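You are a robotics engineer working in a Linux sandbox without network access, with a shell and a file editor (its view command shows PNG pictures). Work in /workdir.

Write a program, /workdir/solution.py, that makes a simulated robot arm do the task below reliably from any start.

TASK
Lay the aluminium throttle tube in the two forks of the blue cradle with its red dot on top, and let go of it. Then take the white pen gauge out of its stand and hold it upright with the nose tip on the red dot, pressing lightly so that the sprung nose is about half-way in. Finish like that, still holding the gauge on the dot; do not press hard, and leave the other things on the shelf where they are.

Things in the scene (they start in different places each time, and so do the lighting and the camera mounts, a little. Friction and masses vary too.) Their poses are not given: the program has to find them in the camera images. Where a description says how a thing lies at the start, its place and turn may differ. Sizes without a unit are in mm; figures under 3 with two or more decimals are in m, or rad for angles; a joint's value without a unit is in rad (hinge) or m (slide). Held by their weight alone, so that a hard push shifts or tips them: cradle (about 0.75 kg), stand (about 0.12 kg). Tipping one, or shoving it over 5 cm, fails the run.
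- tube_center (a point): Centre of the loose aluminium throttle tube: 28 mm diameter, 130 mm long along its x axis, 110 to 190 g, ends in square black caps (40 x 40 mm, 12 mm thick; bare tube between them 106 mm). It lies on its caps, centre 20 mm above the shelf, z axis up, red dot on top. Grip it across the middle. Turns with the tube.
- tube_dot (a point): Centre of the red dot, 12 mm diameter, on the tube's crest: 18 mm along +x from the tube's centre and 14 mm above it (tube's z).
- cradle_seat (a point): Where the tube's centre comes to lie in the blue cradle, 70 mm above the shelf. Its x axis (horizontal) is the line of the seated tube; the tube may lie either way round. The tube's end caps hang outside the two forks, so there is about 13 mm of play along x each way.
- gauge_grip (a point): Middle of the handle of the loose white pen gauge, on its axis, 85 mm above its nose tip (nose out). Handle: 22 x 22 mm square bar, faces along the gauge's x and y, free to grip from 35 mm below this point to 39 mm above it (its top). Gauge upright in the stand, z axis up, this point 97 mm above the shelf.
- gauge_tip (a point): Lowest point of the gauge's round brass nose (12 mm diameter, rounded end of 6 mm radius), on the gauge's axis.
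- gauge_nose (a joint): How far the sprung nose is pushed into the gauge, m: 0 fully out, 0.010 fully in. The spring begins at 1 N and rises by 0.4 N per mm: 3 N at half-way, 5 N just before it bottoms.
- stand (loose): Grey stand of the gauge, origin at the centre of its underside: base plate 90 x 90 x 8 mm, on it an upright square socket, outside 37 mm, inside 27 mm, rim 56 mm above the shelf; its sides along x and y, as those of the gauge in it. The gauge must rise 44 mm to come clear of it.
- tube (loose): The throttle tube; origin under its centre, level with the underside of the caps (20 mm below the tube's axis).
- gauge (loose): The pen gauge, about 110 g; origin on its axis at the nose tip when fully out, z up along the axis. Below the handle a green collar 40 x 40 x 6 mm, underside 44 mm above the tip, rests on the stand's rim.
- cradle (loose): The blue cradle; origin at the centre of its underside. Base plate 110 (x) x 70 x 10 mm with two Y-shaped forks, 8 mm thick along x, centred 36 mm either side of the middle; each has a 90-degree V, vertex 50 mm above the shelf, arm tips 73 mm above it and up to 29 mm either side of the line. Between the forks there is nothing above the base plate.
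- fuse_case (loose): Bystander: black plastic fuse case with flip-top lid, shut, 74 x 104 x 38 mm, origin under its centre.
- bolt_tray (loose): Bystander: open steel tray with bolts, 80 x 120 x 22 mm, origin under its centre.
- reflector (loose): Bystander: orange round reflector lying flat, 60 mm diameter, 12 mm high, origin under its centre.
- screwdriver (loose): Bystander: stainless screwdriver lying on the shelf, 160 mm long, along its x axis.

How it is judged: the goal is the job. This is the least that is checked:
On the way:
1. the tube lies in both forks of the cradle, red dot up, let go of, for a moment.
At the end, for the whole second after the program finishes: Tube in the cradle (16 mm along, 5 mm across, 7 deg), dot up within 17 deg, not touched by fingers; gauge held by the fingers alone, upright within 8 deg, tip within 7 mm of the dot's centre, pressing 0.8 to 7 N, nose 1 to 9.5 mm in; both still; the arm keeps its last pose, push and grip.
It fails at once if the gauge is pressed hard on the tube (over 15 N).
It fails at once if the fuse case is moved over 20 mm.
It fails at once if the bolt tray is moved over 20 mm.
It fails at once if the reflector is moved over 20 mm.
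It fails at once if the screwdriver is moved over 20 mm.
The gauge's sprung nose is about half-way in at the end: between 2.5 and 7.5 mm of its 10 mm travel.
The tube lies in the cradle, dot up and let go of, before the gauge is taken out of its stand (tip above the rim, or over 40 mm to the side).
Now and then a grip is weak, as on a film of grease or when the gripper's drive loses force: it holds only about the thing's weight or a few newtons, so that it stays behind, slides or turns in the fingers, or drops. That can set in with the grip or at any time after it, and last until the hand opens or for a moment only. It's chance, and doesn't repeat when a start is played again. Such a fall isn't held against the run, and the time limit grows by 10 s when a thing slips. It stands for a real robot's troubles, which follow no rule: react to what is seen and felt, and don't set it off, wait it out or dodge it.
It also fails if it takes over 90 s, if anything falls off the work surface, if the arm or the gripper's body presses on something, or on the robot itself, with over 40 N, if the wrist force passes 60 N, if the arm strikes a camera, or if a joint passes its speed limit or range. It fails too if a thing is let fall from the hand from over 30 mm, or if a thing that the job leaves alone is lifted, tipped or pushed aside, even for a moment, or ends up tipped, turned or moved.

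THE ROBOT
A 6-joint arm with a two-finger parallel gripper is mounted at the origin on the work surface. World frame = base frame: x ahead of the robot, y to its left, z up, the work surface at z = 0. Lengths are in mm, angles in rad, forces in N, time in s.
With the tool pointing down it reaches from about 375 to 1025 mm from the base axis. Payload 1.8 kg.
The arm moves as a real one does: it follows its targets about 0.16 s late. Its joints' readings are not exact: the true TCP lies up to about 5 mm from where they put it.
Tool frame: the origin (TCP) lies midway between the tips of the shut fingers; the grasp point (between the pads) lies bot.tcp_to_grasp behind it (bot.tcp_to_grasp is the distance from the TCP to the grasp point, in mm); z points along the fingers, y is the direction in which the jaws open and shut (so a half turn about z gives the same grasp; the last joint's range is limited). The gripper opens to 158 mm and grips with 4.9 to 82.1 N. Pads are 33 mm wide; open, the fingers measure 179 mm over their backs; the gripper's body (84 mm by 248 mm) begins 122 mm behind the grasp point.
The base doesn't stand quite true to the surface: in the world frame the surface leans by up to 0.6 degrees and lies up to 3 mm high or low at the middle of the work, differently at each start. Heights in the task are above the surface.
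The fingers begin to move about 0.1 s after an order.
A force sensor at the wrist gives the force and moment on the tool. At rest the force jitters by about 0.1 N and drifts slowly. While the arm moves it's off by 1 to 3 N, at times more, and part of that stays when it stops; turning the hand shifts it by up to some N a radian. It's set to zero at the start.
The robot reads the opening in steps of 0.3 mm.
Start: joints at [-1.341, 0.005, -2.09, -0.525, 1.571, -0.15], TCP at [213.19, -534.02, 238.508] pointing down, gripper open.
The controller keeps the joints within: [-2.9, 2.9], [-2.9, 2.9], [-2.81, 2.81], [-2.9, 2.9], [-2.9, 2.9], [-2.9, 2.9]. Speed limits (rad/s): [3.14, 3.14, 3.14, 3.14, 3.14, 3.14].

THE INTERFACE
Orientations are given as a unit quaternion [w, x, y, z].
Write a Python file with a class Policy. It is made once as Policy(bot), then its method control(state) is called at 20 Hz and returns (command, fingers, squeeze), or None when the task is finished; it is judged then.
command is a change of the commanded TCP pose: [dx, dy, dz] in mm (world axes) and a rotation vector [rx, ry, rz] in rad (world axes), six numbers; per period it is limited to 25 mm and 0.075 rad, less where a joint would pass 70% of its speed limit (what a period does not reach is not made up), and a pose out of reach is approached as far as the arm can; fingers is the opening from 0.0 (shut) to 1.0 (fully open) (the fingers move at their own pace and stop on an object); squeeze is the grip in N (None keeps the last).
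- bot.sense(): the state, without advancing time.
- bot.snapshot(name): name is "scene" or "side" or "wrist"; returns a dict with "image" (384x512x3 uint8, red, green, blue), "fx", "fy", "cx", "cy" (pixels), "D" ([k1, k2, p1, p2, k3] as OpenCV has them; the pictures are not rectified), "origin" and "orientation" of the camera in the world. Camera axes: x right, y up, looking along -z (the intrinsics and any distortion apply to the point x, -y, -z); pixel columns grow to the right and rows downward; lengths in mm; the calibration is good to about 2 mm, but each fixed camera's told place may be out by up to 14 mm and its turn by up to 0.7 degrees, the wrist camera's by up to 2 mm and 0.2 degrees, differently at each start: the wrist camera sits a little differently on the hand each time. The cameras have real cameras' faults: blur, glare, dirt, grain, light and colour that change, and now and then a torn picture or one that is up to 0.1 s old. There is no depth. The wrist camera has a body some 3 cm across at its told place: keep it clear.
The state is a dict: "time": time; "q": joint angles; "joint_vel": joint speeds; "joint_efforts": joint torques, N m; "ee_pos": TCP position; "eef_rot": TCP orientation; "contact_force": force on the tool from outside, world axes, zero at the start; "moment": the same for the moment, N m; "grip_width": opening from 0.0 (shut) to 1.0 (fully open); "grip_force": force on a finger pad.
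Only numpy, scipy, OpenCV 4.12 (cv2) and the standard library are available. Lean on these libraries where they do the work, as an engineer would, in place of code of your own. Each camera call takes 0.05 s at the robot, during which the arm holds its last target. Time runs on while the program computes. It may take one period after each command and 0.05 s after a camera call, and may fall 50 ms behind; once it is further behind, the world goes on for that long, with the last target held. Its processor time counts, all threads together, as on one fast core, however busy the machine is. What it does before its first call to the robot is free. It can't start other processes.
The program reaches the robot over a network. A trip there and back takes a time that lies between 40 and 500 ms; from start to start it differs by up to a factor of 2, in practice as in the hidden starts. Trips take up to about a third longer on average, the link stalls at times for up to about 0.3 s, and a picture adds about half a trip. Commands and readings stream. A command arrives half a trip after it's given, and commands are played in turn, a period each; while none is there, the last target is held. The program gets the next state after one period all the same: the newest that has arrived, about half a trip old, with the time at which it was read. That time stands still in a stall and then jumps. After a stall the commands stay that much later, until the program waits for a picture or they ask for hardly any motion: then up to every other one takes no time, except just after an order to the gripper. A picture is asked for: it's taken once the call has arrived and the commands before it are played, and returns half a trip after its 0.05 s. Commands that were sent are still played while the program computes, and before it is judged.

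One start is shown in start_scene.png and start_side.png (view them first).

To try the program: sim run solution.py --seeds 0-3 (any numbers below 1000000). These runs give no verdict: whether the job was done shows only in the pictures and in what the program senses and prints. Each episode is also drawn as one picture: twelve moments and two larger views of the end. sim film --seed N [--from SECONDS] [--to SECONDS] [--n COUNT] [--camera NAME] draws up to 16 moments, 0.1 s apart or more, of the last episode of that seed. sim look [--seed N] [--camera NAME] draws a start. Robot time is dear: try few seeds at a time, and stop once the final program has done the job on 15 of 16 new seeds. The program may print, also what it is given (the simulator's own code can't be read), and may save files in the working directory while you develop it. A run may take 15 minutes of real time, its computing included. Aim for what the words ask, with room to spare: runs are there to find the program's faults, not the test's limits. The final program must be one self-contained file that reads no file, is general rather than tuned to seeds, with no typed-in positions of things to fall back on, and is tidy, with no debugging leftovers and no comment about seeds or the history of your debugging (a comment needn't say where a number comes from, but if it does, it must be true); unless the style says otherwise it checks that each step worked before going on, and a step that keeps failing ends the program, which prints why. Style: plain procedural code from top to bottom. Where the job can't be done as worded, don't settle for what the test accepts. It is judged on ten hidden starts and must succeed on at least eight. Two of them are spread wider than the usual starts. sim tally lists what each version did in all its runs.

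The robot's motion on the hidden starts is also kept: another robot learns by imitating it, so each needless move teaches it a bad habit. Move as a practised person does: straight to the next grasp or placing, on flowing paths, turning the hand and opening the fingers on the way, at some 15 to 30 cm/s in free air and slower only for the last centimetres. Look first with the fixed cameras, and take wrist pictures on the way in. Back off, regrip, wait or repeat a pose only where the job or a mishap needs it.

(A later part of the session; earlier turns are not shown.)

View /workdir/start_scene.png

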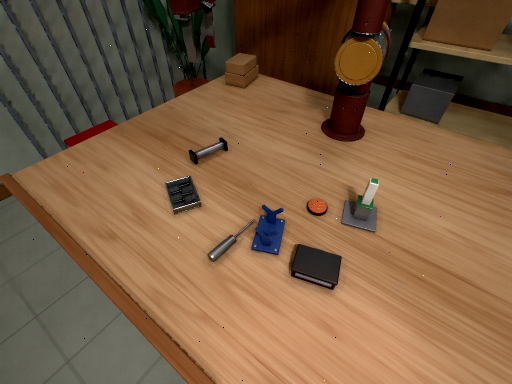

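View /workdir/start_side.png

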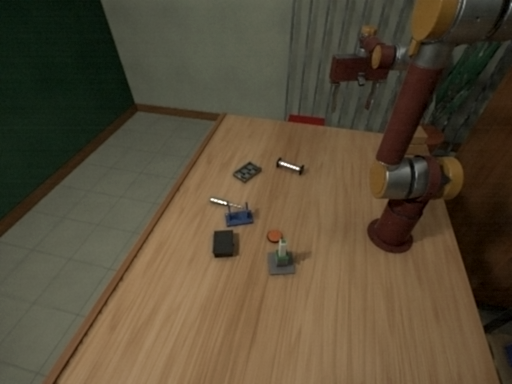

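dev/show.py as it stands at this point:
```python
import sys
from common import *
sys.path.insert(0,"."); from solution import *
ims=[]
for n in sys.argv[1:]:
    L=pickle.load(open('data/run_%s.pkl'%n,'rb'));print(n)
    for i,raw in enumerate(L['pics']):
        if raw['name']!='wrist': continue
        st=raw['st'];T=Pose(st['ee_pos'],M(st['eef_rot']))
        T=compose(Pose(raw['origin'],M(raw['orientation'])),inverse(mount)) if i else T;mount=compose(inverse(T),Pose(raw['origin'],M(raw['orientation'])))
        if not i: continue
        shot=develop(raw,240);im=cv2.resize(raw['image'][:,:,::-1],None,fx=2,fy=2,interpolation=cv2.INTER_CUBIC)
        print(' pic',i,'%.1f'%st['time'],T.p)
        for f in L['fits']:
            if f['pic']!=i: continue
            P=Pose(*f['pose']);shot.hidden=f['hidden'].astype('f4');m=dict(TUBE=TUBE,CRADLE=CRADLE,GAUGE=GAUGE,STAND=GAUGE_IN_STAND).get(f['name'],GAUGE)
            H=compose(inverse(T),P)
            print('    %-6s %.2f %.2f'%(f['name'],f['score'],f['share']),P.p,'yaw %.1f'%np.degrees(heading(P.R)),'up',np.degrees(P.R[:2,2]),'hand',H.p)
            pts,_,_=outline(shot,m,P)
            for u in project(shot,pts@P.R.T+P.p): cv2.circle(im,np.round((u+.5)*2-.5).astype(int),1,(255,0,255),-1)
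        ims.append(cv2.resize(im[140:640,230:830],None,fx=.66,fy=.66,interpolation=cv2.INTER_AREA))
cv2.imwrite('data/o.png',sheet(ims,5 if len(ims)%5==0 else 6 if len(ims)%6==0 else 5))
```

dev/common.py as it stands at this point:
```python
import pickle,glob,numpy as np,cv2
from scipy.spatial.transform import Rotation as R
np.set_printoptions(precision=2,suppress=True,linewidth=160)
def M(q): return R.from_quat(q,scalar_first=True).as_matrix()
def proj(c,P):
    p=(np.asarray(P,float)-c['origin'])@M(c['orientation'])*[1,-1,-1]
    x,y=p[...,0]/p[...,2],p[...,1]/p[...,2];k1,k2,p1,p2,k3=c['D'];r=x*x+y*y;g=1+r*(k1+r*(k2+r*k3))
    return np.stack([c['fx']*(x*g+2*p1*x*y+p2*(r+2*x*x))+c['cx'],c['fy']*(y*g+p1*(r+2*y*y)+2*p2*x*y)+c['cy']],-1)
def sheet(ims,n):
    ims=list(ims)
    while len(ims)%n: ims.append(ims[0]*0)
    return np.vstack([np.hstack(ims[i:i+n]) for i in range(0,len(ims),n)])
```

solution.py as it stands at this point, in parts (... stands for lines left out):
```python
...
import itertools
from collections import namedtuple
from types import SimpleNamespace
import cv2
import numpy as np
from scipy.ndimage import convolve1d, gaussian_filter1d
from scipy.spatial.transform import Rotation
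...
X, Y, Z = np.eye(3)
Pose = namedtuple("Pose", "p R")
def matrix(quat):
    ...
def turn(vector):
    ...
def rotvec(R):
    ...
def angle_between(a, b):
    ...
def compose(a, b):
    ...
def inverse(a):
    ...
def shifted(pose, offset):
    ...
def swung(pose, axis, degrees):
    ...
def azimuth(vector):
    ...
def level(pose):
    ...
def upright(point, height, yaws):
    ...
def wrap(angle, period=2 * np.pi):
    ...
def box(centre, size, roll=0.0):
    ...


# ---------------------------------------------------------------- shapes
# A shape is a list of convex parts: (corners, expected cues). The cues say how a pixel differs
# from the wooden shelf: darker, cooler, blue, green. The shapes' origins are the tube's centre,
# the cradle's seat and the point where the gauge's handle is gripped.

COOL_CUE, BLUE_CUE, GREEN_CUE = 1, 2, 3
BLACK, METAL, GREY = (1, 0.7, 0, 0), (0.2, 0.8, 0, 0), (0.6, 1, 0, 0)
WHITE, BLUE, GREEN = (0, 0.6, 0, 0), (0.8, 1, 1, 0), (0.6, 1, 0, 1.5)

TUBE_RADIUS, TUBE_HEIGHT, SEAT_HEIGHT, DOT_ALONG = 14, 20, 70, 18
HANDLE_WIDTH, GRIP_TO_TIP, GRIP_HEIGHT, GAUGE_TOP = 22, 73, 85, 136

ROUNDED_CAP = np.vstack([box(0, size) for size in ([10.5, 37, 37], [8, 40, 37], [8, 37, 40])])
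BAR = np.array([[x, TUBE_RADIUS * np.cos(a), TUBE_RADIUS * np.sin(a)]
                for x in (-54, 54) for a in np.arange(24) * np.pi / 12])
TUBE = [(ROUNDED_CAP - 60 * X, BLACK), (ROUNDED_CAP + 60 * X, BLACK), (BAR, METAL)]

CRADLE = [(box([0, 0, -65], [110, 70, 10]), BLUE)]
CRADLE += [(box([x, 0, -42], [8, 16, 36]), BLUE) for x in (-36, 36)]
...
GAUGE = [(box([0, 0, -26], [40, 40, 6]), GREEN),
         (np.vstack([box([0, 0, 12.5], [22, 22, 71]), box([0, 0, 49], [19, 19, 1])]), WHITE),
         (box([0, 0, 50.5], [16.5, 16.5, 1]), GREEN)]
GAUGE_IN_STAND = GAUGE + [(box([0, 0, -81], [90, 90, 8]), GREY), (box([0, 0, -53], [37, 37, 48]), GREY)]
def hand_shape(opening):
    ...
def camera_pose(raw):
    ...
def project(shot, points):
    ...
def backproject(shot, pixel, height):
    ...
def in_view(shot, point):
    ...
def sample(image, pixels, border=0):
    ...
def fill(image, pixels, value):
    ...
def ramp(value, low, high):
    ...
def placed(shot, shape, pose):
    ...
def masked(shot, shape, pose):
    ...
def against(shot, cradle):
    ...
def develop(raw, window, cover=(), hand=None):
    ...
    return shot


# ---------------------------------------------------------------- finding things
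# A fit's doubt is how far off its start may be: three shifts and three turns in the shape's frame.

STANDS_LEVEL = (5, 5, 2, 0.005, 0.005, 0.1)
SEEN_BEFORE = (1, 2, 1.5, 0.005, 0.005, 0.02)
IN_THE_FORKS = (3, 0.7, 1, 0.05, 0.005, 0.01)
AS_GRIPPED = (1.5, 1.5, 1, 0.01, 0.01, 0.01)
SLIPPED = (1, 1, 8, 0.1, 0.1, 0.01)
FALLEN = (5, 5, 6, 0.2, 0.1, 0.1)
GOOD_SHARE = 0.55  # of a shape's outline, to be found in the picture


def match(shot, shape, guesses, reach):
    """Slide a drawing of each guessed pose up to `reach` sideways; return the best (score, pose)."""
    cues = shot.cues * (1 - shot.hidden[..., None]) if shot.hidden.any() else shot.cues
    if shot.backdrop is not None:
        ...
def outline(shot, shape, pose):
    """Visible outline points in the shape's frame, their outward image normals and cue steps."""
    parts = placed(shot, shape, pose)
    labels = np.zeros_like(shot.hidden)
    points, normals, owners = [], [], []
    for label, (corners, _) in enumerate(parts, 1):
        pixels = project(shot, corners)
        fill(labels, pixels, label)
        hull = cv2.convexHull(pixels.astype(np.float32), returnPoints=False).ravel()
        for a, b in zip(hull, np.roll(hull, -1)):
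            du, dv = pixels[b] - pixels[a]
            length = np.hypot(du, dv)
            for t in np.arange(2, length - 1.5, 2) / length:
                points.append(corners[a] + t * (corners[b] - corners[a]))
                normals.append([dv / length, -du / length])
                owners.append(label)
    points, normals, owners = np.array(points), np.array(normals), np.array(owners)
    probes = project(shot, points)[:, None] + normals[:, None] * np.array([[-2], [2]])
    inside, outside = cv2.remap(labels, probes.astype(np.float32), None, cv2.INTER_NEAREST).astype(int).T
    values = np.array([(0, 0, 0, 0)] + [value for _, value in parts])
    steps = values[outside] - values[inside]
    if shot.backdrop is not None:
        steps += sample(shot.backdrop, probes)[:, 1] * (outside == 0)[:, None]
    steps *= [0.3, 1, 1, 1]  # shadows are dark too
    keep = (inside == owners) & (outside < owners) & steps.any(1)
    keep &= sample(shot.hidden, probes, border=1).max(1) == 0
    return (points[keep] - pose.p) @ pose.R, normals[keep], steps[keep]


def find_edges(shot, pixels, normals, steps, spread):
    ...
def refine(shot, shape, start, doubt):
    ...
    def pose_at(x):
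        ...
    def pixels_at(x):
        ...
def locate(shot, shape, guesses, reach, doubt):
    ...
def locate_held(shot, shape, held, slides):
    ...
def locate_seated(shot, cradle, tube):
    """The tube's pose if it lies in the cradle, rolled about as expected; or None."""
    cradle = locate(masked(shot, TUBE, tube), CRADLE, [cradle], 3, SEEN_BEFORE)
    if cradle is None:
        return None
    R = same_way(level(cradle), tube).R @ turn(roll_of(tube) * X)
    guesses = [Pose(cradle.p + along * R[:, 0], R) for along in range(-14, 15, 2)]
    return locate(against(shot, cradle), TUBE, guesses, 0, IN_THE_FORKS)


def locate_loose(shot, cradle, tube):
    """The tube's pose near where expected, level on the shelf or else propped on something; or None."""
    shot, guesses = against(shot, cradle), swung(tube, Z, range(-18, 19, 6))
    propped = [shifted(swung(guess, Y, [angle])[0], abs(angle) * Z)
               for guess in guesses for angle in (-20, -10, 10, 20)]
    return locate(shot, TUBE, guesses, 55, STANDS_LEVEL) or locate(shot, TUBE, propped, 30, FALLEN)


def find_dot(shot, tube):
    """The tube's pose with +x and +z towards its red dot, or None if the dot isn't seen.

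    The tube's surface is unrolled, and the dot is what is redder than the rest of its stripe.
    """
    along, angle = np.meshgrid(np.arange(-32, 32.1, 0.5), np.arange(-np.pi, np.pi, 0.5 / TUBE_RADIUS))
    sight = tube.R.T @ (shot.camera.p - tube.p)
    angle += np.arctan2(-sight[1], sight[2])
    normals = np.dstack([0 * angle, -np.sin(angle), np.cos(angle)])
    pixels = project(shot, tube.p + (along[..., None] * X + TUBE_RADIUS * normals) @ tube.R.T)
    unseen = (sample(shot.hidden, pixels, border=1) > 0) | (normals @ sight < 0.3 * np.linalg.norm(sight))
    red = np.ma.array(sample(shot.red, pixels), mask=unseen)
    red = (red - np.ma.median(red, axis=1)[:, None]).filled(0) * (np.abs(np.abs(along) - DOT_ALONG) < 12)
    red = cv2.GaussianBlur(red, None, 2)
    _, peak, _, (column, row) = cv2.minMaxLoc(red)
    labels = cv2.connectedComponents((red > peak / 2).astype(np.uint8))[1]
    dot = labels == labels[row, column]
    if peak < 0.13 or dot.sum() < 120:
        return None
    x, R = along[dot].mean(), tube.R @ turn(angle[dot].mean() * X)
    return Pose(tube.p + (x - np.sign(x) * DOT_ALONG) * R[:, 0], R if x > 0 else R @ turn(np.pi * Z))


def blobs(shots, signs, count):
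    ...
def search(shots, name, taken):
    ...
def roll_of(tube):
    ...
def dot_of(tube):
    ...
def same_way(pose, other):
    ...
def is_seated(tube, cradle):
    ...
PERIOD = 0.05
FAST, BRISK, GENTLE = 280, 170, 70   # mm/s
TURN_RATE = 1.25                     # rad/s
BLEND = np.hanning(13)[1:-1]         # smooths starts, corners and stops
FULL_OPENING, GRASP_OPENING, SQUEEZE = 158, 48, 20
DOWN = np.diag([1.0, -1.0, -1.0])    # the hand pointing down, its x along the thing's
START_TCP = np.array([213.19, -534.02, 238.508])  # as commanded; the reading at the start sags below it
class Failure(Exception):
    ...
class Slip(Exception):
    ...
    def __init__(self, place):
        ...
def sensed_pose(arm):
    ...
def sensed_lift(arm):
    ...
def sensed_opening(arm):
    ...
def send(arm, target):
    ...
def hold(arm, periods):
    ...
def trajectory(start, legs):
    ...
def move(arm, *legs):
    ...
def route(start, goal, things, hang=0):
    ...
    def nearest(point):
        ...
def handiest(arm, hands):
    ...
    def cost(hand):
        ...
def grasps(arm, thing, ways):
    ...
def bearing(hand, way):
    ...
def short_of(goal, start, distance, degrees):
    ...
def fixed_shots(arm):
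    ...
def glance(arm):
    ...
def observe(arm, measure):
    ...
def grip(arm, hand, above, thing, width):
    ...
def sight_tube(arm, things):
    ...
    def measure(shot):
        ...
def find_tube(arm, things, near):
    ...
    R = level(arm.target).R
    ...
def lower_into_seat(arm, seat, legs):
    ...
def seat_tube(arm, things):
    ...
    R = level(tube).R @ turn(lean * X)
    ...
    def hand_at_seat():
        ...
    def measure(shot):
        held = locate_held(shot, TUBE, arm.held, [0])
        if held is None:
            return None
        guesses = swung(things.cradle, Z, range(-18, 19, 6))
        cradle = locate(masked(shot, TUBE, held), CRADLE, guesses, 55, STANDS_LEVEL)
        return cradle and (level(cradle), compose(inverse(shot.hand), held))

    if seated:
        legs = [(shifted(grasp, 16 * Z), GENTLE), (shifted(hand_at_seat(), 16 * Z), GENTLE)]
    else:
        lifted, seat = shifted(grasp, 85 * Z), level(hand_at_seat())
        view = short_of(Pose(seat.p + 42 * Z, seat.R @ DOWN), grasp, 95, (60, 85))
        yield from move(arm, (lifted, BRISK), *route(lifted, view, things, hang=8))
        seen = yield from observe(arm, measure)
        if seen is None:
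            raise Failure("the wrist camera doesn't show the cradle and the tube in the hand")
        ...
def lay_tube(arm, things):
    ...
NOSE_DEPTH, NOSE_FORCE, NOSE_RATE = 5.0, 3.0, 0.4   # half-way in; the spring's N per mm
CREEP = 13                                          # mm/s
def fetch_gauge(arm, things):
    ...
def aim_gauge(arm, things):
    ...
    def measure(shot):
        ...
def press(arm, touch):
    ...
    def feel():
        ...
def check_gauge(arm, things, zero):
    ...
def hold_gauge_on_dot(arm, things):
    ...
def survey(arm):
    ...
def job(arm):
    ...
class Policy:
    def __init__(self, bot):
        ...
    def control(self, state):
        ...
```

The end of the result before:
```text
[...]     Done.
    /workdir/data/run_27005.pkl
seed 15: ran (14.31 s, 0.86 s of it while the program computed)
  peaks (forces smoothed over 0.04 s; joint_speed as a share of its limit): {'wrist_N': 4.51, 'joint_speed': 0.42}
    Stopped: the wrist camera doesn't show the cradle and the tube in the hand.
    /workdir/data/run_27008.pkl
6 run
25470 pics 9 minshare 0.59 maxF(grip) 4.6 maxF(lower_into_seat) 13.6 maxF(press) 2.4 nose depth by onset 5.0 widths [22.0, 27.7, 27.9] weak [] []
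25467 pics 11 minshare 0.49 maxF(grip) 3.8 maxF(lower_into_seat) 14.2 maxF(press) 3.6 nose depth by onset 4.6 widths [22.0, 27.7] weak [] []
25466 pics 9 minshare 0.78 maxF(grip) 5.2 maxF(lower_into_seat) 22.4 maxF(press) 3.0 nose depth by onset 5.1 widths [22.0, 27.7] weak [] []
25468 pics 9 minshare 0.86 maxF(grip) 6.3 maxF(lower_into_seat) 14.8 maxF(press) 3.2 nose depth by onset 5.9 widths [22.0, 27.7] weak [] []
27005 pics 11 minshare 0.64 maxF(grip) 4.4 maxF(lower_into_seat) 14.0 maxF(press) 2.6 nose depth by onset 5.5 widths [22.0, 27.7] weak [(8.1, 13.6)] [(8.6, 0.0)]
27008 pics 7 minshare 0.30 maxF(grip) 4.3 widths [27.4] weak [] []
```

```bash
cd /workdir; python3 dev/show.py 27008 25467 25470| cut -c1-120
```

View /workdir/data/o.png

```text
27008
 pic 3 5.9 [466.4  248.36 113.47]
Traceback (most recent call last):
  File "/workdir/dev/show.py", line 18, in <module>
    print('    %-6s %.2f %.2f'%(f['name'],f['score'],f['share']),P.p,'yaw %.1f'%np.degrees(heading(P.R)),'up',np.degrees(P.R[:2,2]),'hand',H.p)
                                                                                           ^^^^^^^
NameError: name 'heading' is not defined. Did you mean: 'bearing'?
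```

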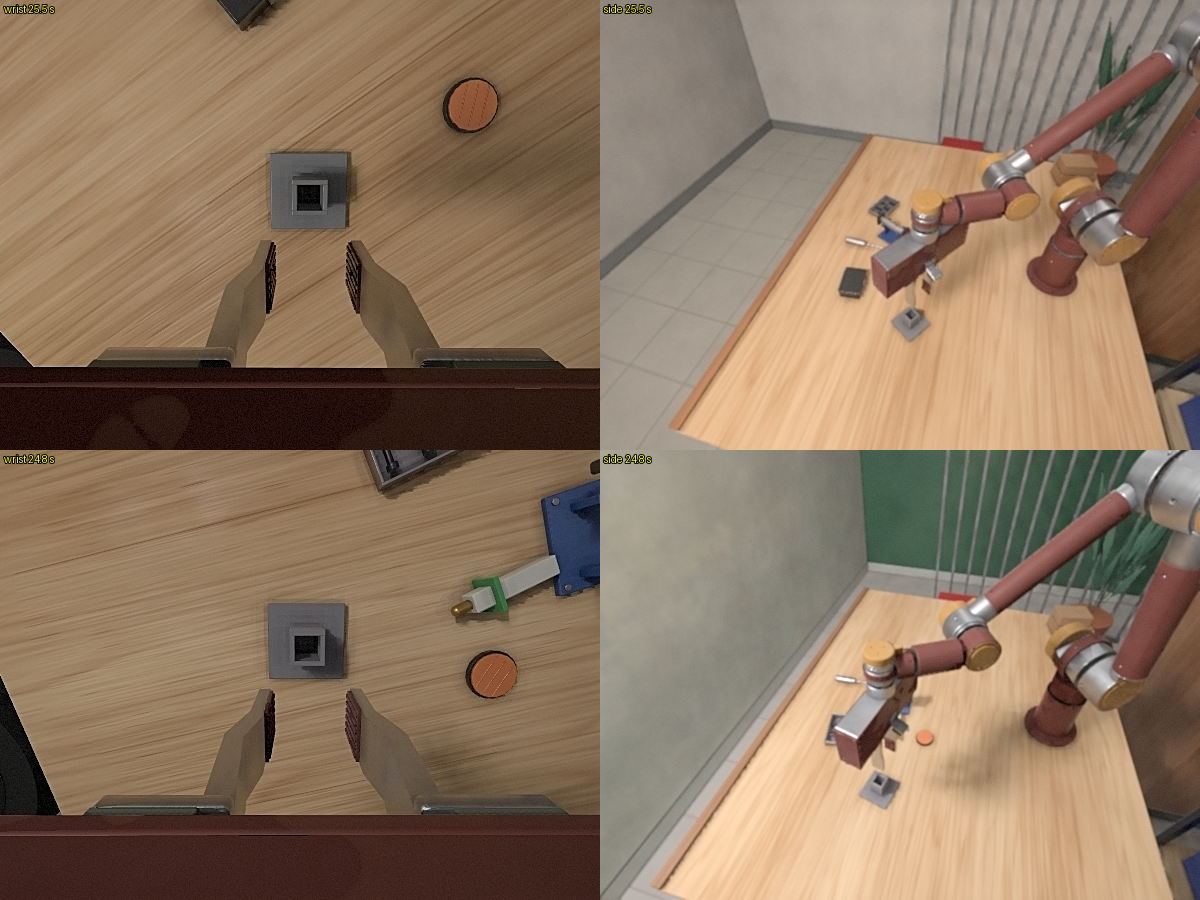

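```bash
cd /workdir; sed -i 's/heading(P.R)/azimuth(P.R[:,0])/' dev/show.py; python3 dev/show.py 27008 25467 25470| cut -c1-120
```

View /workdir/data/o.png

```text
27008
 pic 3 5.9 [466.4  248.36 113.47]
    TUBE   0.75 0.54 [460.5  239.44  20.63] yaw 101.3 up [-0.01  0.01] hand [ 6.73  8.28 92.85]
    TUBE   0.73 0.61 [464.83 241.53  28.47] yaw 105.0 up [-3.29 10.83] hand [ 6.09  3.53 85.  ]
 pic 4 10.6 [449.49 197.24  95.88]
    TUBE   0.61 0.30 [451.52 199.75 110.01] yaw -18.6 up [-10.2    3.66] hand [  1.02  -2.97 -14.15]
    TUBE   0.60 0.30 [450.78 199.83 107.92] yaw -18.4 up [-14.39   5.43] hand [  0.31  -2.82 -12.05]
 pic 5 11.4 [451.29 197.55  97.37]
    TUBE   0.61 0.30 [453.2  200.03 111.5 ] yaw -18.1 up [-10.57   3.47] hand [  1.02  -2.94 -14.13]
    TUBE   0.60 0.30 [452.49 200.12 109.42] yaw -17.9 up [-14.77   5.18] hand [  0.32  -2.81 -12.05]
 pic 6 12.8 [429.76 205.15 110.64]
    TUBE   0.61 0.30 [431.65 207.73 124.78] yaw -18.1 up [-10.78   3.41] hand [  1.01  -3.05 -14.13]
    TUBE   0.60 0.30 [430.93 207.76 122.66] yaw -17.9 up [-14.92   5.38] hand [  0.32  -2.85 -12.01]
25467
 pic 3 5.9 [418.91 305.52 114.04]
    TUBE   0.74 0.66 [415.86 291.1   20.63] yaw 63.7 up [-0.01 -0.02] hand [14.66 -1.57 93.41]
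 pic 4 10.6 [598.65 -11.1   97.36]
    TUBE   0.70 0.91 [598.42  -9.66 111.3 ] yaw -161.6 up [-0.49 -0.25] hand [ -0.21   1.45 -13.94]
    TUBE   0.69 0.91 [598.68  -9.43 108.57] yaw -161.6 up [-1.28 -0.52] hand [ -0.53   1.59 -11.22]
    CRADLE 0.79 0.96 [ 621.95 -119.15   68.96] yaw 16.3 up [0.18 0.05] hand [  11.46 -109.95   28.35]
 pic 5 15.0 [ 620.56 -118.46  160.46]
    CRADLE 0.44 1.00 [ 623.2  -120.02   68.84] yaw 16.0 up [-0.   -0.02] hand [-2.27 -2.22 91.62]
    TUBE   0.52 0.88 [ 624.92 -119.48   68.39] yaw -163.8 up [-0.11  0.36] hand [-4.07 -2.19 92.06]
 pic 6 17.9 [ 496.15 -323.29  177.18]
    STAND  0.87 0.97 [ 492.43 -336.33   83.49] yaw 45.9 up [0.2  0.01] hand [ 4.08 12.62 93.73]
 pic 7 22.4 [ 551.13 -166.86  198.28]
    GAUGE  0.53 0.92 [ 549.16 -167.12  209.61] yaw 45.9 up [-0.2   0.22] hand [ -1.22   1.54 -11.34]
    GAUGE  0.51 0.92 [ 549.48 -167.49  210.59] yaw 45.9 up [-0.11  0.41] hand [ -0.74   1.58 -12.32]
    CRADLE 0.36 0.95 [ 623.22 -123.64   69.04] yaw 16.3 up [-0.07 -0.01] hand [ 21.51 -81.01 129.39]
    TUBE   0.53 0.51 [ 625.72 -122.66   69.32] yaw -163.8 up [ 0.53 -1.76] hand [ 22.63 -83.46 129.11]
 pic 8 23.4 [ 550.68 -165.98  197.64]
    GAUGE  0.52 0.91 [ 548.75 -166.24  208.98] yaw 45.9 up [-0.12  0.25] hand [ -1.2    1.52 -11.34]
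    GAUGE  0.50 0.91 [ 549.07 -166.61  209.99] yaw 46.0 up [-0.04  0.43] hand [ -0.71   1.56 -12.36]
    CRADLE 0.37 0.95 [ 623.26 -123.51   69.02] yaw 16.4 up [-0.07 -0.01] hand [ 22.5  -80.98 128.65]
    TUBE   0.53 0.53 [ 625.65 -122.68   69.34] yaw -163.8 up [ 0.57 -1.9 ] hand [ 23.64 -83.24 128.34]
 pic 9 25.0 [ 532.91 -148.69  208.98]
    GAUGE  0.67 1.00 [ 530.98 -148.87  220.28] yaw 45.9 up [-0.07  0.16] hand [ -1.26   1.47 -11.31]
    GAUGE  0.63 0.99 [ 531.36 -149.26  221.59] yaw 46.0 up [0.03 0.15] hand [ -0.71   1.48 -12.62]
    CRADLE 0.48 0.95 [ 623.41 -123.65   69.13] yaw 16.2 up [-0.06  0.  ] hand [ 47.58 -80.94 139.86]
    TUBE   0.55 0.87 [ 624.98 -123.15   69.68] yaw -163.9 up [ 0.63 -2.19] hand [ 48.35 -82.39 139.31]
 pic 10 31.6 [ 609.18 -126.99  136.95]
    GAUGE  0.41 0.82 [ 607.14 -127.09  148.19] yaw 46.0 up [ 0.18 -0.03] hand [ -1.44   1.48 -11.23]
    GAUGE  0.42 0.49 [ 609.42 -129.94  140.88] yaw 45.9 up [-6.02  5.81] hand [ 2.21  1.95 -3.94]
25470
 pic 3 5.5 [478.84 259.94 114.35]
    TUBE   0.84 0.73 [471.82 254.18  19.71] yaw 97.8 up [-0.    0.04] hand [ 5.78  7.05 94.64]
 pic 4 10.1 [590.57 -33.06  96.96]
    TUBE   0.65 0.68 [592.52 -34.85 110.72] yaw -1.1 up [0.31 0.21] hand [  1.92   1.79 -13.76]
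    TUBE   0.63 0.59 [591.74 -34.79 116.23] yaw -0.9 up [ 7.88 -0.66] hand [  1.14   1.74 -19.27]
    CRADLE 0.76 0.98 [ 624.51 -121.31   69.87] yaw -6.8 up [0.04 0.01] hand [34.72 87.95 27.09]
 pic 5 15.1 [ 623.12 -120.61  161.52]
    CRADLE 0.40 0.98 [ 623.96 -120.67   69.51] yaw -7.0 up [0.   0.02] hand [ 1.11  0.05 92.  ]
    TUBE   0.48 0.85 [ 625.81 -121.26   69.34] yaw -7.0 up [-0.05  0.05] hand [ 3.01  0.42 92.17]
 pic 6 17.3 [ 379.5  -235.54  174.56]
    STAND  0.88 0.98 [ 376.53 -229.4    84.8 ] yaw 41.3 up [ 0.28 -0.12] hand [-6.98 -1.25 89.74]
 pic 7 21.9 [ 576.46 -148.68  197.33]
    GAUGE  0.59 1.00 [ 574.48 -148.52  208.6 ] yaw 41.5 up [ 0.3  -0.48] hand [ -1.46   1.38 -11.27]
    GAUGE  0.56 1.00 [ 575.23 -149.17  211.37] yaw 41.5 up [ 0.56 -0.87] hand [ -0.49   1.24 -14.04]
    CRADLE 0.43 1.00 [ 623.3  -119.93   69.89] yaw -7.1 up [-0. -0.] hand [  9.83 -54.11 127.42]
    TUBE   0.33 0.89 [ 628.13 -120.82   69.71] yaw -7.1 up [ 0.01 -0.02] hand [ 13.69 -57.14 127.59]
 pic 8 26.0 [ 646.9  -121.99  138.48]
    GAUGE  0.50 0.96 [ 644.83 -121.66  149.69] yaw 41.3 up [ 0.01 -0.13] hand [ -1.53   1.35 -11.22]
    GAUGE  0.50 0.96 [ 644.75 -121.7   149.74] yaw 41.3 up [ 0.1  -0.14] hand [ -1.55   1.43 -11.27]
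```

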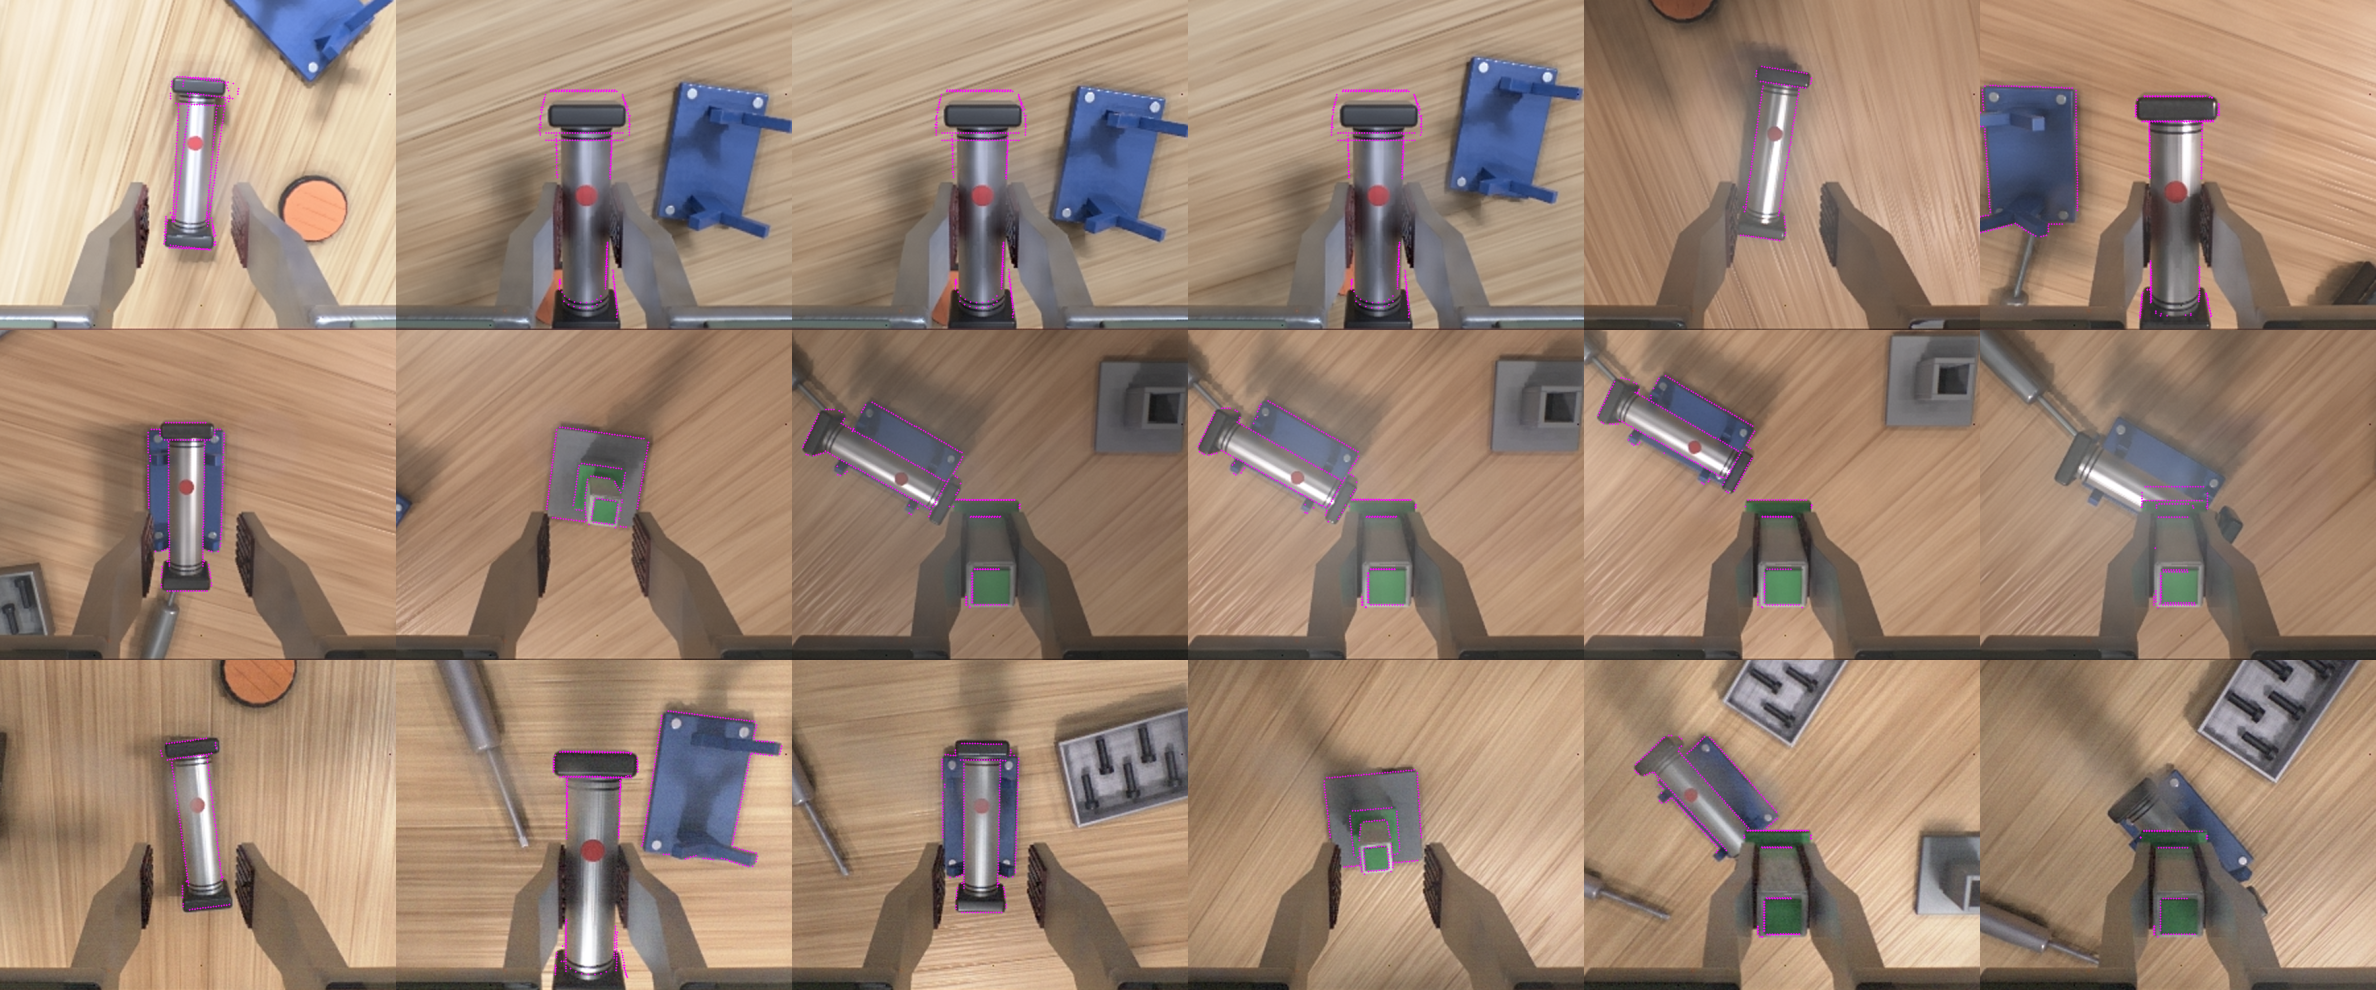

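```bash
cd /workdir; cat > dev/f.py <<'E'
import sys;sys.path.insert(0,'.')
from common import *
from solution import *
def load():
    D=[];seen=set()
    for f in sorted(glob.glob('data/run_*')):
        L=pickle.load(open(f,'rb'));r0=L['pics'][0]
        if r0['name']!='wrist': continue
        mount=compose(inverse(Pose(r0['st']['ee_pos'],M(r0['st']['eef_rot']))),camera_pose(r0))
        g=L['fits'][0];raw=L['pics'][g['pic']];key=tuple((g['pose'][0][:2]/12).round())
        if key in seen: continue
        seen.add(key)
        T=compose(camera_pose(raw),inverse(mount));D.append((f[9:-4],raw,T,Pose(*g['start'])))
    return D
if __name__=='__main__':
    ims=[]
    for n,raw,T,P in load():
        shot=develop(raw,240,hand_shape(48),T);sh,Q=refine(shot,TUBE,P,STANDS_LEVEL);d=find_dot(shot,Q)
        print(n,'%.2f z%.1f roll %.1f'%(sh,Q.p[2],np.degrees(roll_of(d))),end=' | ')
        o=(project(shot,Q.p)-[32,80]).astype(int);k=3;crop=lambda a:cv2.resize(a[o[1]:o[1]+150,o[0]:o[0]+64],None,fx=k,fy=k,interpolation=cv2.INTER_CUBIC)
        im=crop(raw['image'][:,:,::-1].copy());c=crop((shot.cues[...,[1,1,0]]*255).astype('u1'))
        for u in project(shot,outline(shot,TUBE,Q)[0]@Q.R.T+Q.p):
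            for a in (im,c): cv2.circle(a,np.round((u-o+.5)*k-.5).astype(int),1,(255,0,255),-1)
        ims.append(np.hstack([im,c]))
    cv2.imwrite('data/o.png',sheet(ims,5))
E
python3 dev/f.py
```

View /workdir/data/o.png

```text
12287 0.92 z19.8 roll -0.5 | 12290 0.77 z20.0 roll 8.1 | 12291 0.96 z21.3 roll 0.1 | 12292 0.85 z20.9 roll 2.0 | 14230 0.66 z20.8 roll 1.0 | 14438 0.86 z20.2 roll 0.2 | 14527 0.98 z18.0 roll 1.6 | 14998 0.88 z21.7 roll -0.1 | 21386 0.99 z19.4 roll 1.3 | 21387 0.99 z18.2 roll -0.6 | 25468 0.98 z22.0 roll -0.5 | 27005 0.94 z20.1 roll -0.6 | 27008 0.54 z20.6 roll -27.1 | 7997 0.95 z21.1 roll 2.7 | 8002 0.86 z20.3 roll -0.4 |
```

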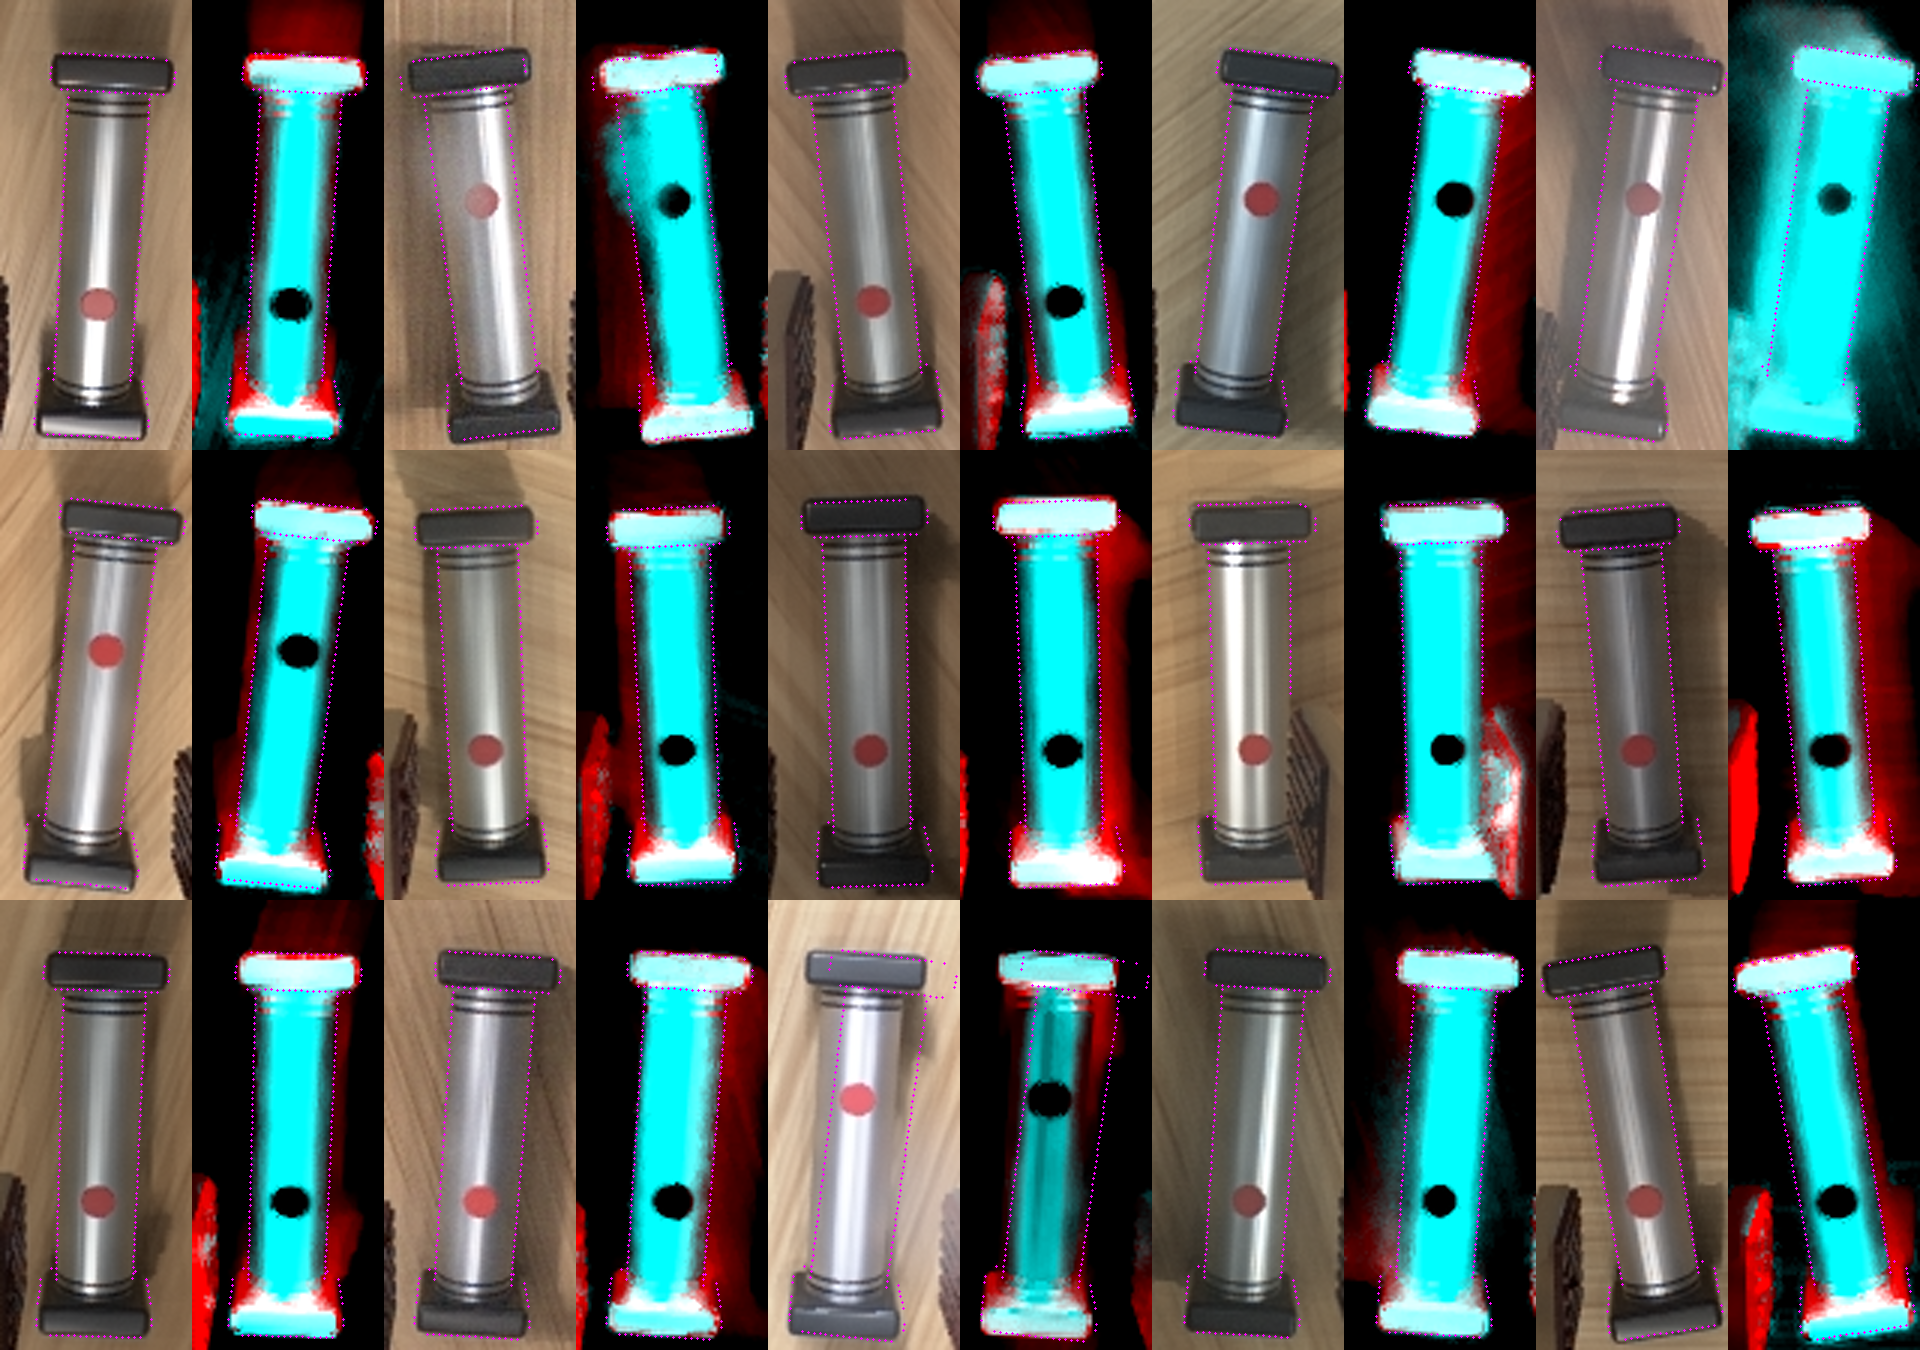

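```bash
cd /workdir; python3 - <<'E'
def rep(a,b):
    global s
    assert a in s,a
    s=s.replace(a,b)
s=open('solution.py').read()
rep("""    steps = values[outside] - values[inside]
    if shot.backdrop is not None:
        steps += sample(shot.backdrop, probes)[:, 1] * (outside == 0)[:, None]
    steps *= [0.3, 1, 1, 1]  # shadows are dark too
    keep = (inside == owners) & (outside < owners) & steps.any(1)
""","""    near, far = values[inside], values[outside]
    if shot.backdrop is not None:
        far += sample(shot.backdrop, probes)[:, 1] * (outside == 0)[:, None]
    steps = far - near
    steps[(near != BLACK).any(1), DARK_CUE] *= 0.3  # shadows are dark too, though not black
    keep = (inside == owners) & (outside < owners) & steps.any(1)
    keep &= (near != METAL).any(1) | (far[:, BLUE_CUE] > 0)  # bare metal mirrors what it lies on, if that is wood
""")
rep("COOL_CUE, BLUE_CUE, GREEN_CUE = 1, 2, 3","DARK_CUE, COOL_CUE, BLUE_CUE, GREEN_CUE = range(4)")
open('solution.py','w').write(s)
E
cat > dev/g.py <<'E'
from f import *
D=load()
truth={'7997':20.2,'21386':18.1,'12287':20.7,'12290':22.2,'12292':16.3,'12291':19.6,'14438':18.4,'14527':16.3,'14998':20.8,'21387':17.5}
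S=[develop(raw,240,hand_shape(48),T) for n,raw,T,P in D]
for dz in (2,4):
 for xc,t,t2,w,c in ((60,10.5,8,40,37),(59,12,9,40,37),(59.5,11,8,40,37),(59.5,11,8,39.5,36)):
    m=[(np.vstack([box([x,0,0],s) for s in ([t,c,c],[t2,w,c],[t2,c,w])]),BLACK) for x in(-xc,xc)]+TUBE[2:]
    r=[refine(shot,m,match(shot,TUBE,swung(d[3],Z,range(-15,16,6)),30)[1],(5,5,dz,.005,.005,.1)) for shot,d in zip(S,D)]
    e=np.array([a[1].p[2]-truth[d[0]] for a,d in zip(r,D) if d[0] in truth])
    print(dz,xc,t,w,'share',np.array([a[0] for a in r]),'\n    roll',np.array([np.degrees(roll_of(find_dot(s,a[1]))) for s,a in zip(S,r)]).round(),'zerr',e.round(1),'%.1f %.1f'%(e.mean(),e.std()))
E
cd dev; ln -sf ../data data; ln -sf ../solution.py solution.py; python3 g.py
```

```text
2 60 10.5 40 share [0.92 0.73 0.89 0.9  0.91 0.71 0.96 0.84 1.   0.97 1.   0.85 0.78 0.89 0.78] 
    roll [-1. -0.  1. -0.  5.  6.  1.  5.  0. -0. -0.  1. -3. -2. -4.] zerr [-1.1 -1.8  1.4  4.3  3.9  1.9  2.1  1.1  0.9  0.7] 1.3 1.8
2 59 12 40 share [0.88 0.79 0.77 0.78 0.7  0.8  0.89 0.71 0.94 0.74 0.64 0.92 0.76 0.74 0.87] 
    roll [-1.  1.  1. -3.  6.  9.  1.  0.  0.  1.  3.  1. -6.  1.  0.] zerr [ 0.9 -0.2  1.1  3.1  2.3  3.4 -0.7  3.5  1.7 -0. ] 1.5 1.5
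2 59.5 11 40 share [0.92 0.69 0.78 0.83 0.91 0.62 0.94 0.66 1.   0.94 0.74 0.86 0.72 0.89 0.69] 
    roll [-1.  0.  1. -1.  4.  7.  1.  3.  0. -0.  0.  1. -5. -2. -1.] zerr [ 0.2 -2.   0.7  5.5  3.6  3.1 -0.6  2.6  2.3  2.1] 1.7 2.1
2 59.5 11 39.5 share [0.94 0.7  0.8  0.87 0.92 0.7  0.96 0.69 1.   0.94 0.76 0.93 0.81 0.94 0.84] 
    roll [-1.  0.  1.  1.  2.  1.  1.  2. -0. -0.  0.  2. -0.  0. -0.] zerr [ 0.5 -2.   0.8  5.8  3.8  3.4 -0.6  2.9  2.5  2.2] 1.9 2.2
4 60 10.5 40 share [0.92 0.98 0.92 0.9  0.91 0.78 0.96 0.85 1.   0.97 1.   0.85 0.78 0.92 0.84] 
    roll [-1. -0.  1. -0.  5. -1.  1.  5.  0.  0. -0.  1. -3. -2.  1.] zerr [-1.3  3.5  2.3  4.5  5.4  1.   3.7  0.9  0.1  1. ] 2.1 2.0
4 59 12 40 share [0.87 0.76 0.93 0.77 0.9  0.63 0.88 0.86 0.95 0.7  0.99 0.94 0.73 0.95 0.95] 
    roll [-1. -0.  1. -3.  2.  3.  1.  3.  0.  1. -0.  0. -5.  1. -1.] zerr [2.4 2.1 4.4 3.1 5.6 3.1 7.7 5.2 0.8 5.4] 4.0 1.9
4 59.5 11 40 share [0.89 0.98 0.89 0.86 0.91 0.71 0.94 0.85 1.   0.94 1.   0.86 0.78 0.92 0.84] 
    roll [-1. -0.  1. -0.  4.  5.  1.  4.  0.  0. -0.  1. -3. -1. -4.] zerr [0.7 5.4 3.9 6.6 6.9 2.9 5.7 2.9 2.2 3.2] 4.1 1.9
4 59.5 11 39.5 share [0.93 0.98 0.89 0.87 0.94 0.76 0.94 0.89 1.   0.94 1.   0.93 0.85 0.94 0.93] 
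    roll [-1.  0.  1.  1.  2. -2.  1.  3.  0. -0.  0.  1. -1.  0. -2.] zerr [1.1 5.7 4.2 7.1 7.4 3.2 6.2 3.3 2.5 3.7] 4.4 2.0
```

```bash
cd /workdir; python3 - <<'E'
def rep(a,b):
    global s
    assert a in s,a
    s=s.replace(a,b)
def between(a,b,new):
    global s
    i=s.index(a);j=s.index(b,i);s=s[:i]+new+s[j:]
s=open('solution.py').read()
rep("([10.5, 37, 37], [8, 40, 37], [8, 37, 40])","([10.5, 36, 36], [8, 39.5, 36], [8, 36, 39.5])")
rep("FALLEN = (5, 5, 6, 0.2, 0.1, 0.1)\n","")
rep("SEEN_BEFORE = (1, 2, 1.5,","SEEN_BEFORE = (2, 3, 1.5,");rep("[cradle], 3, SEEN_BEFORE","[cradle], 6, SEEN_BEFORE")
between("def locate_loose","def find_dot",'''def locate_loose(shot, cradle, tube):
    """The tube's pose if it lies on the shelf near where expected; or None."""
    return locate(against(shot, cradle), TUBE, swung(tube, Z, range(-18, 19, 4)), 55, STANDS_LEVEL)


''')
rep("""        held = locate_held(shot, TUBE, arm.held, [0])
        if held is None:
            return None
""","""        held = locate_held(shot, TUBE, arm.held, [0]) or compose(shot.hand, arm.held)
""")
rep("doesn't show the cradle and the tube in the hand","doesn't show the cradle")
rep("GOOD_SHARE = 0.55","GOOD_SHARE = 0.5")
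rep("  # bare metal mirrors what it lies on, if that is wood","  # the bar's rim mirrors the wood")
open('solution.py','w').write(s)
E
cat > dev/h.py <<'E'
from f import *
import solution as S
rec=[];_r=S.refine
def r(*a):
    o=_r(*a);rec.append(o[0]);return o
S.refine=r
for f in sorted(glob.glob('data/run_*')):
    L=pickle.load(open(f,'rb'));r0=L['pics'][0]
    if r0['name']!='wrist': continue
    mount=compose(inverse(Pose(r0['st']['ee_pos'],M(r0['st']['eef_rot']))),camera_pose(r0));out='';deep=int(f[9:-4])>21000
    for i in sorted({g['pic'] for g in L['fits']}):
        raw=L['pics'][i];G={g['name']:g for g in L['fits'] if g['pic']==i};w=raw['st']['grip_width']*158
        if 'TUBE' not in G: continue
        T=compose(camera_pose(raw),inverse(mount));shot=develop(raw,240,hand_shape(w),T);rec.clear()
        if 25<w<30:
            h=Pose(np.array([0,0,-14 if deep else -9.5]),DOWN);P=locate_held(shot,TUBE,h,[0]);H=P and compose(inverse(T),P)
            out+=' | held %.2f %.2f %s'%(*rec,H and (H.p-h.p).round(1))
        elif 'CRADLE' in G:
            shot.hidden=G['TUBE']['hidden'].astype('f4');C=Pose(*G['CRADLE']['start']);t=Pose(*G['TUBE']['start'])
            P=locate_seated(shot,C,t);d=P and find_dot(shot,P)
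            out+=' | seat %.2f r%.0f'%(rec[-1],np.degrees(roll_of(d)) if d else 999)
        else:
            P=locate_loose(shot,Pose(np.array([600,2000.,70]),np.eye(3)),Pose(*G['TUBE']['start']));d=P and find_dot(shot,P)
            out+=' | loose %.2f r%.0f z%.1f'%(rec[-1],np.degrees(roll_of(d)) if d else 999,P.p[2])
    print(f[9:-4],out)
E
cd dev; python3 h.py
```

```text
12287  | loose 0.93 r-1 z20.0 | held 1.00 1.00 [ 0.9  0.9 -0.1] | seat 0.97 r-0 | seat 0.89 r0
12290  | loose 0.73 r0 z20.5 | loose 0.70 r-1 z20.4 | loose 0.73 r-2 z20.0 | held 0.96 1.00 [ 0.2  0.9 -0.1] | seat 0.81 r-0 | seat 0.81 r-1 | seat 0.81 r1 | seat 0.92 r-5
Traceback (most recent call last):
  File "/workdir/dev/h.py", line 24, in <module>
    out+=' | loose %.2f r%.0f z%.1f'%(rec[-1],np.degrees(roll_of(d)) if d else 999,P.p[2])
                                                                                   ^^^
AttributeError: 'NoneType' object has no attribute 'p'
```

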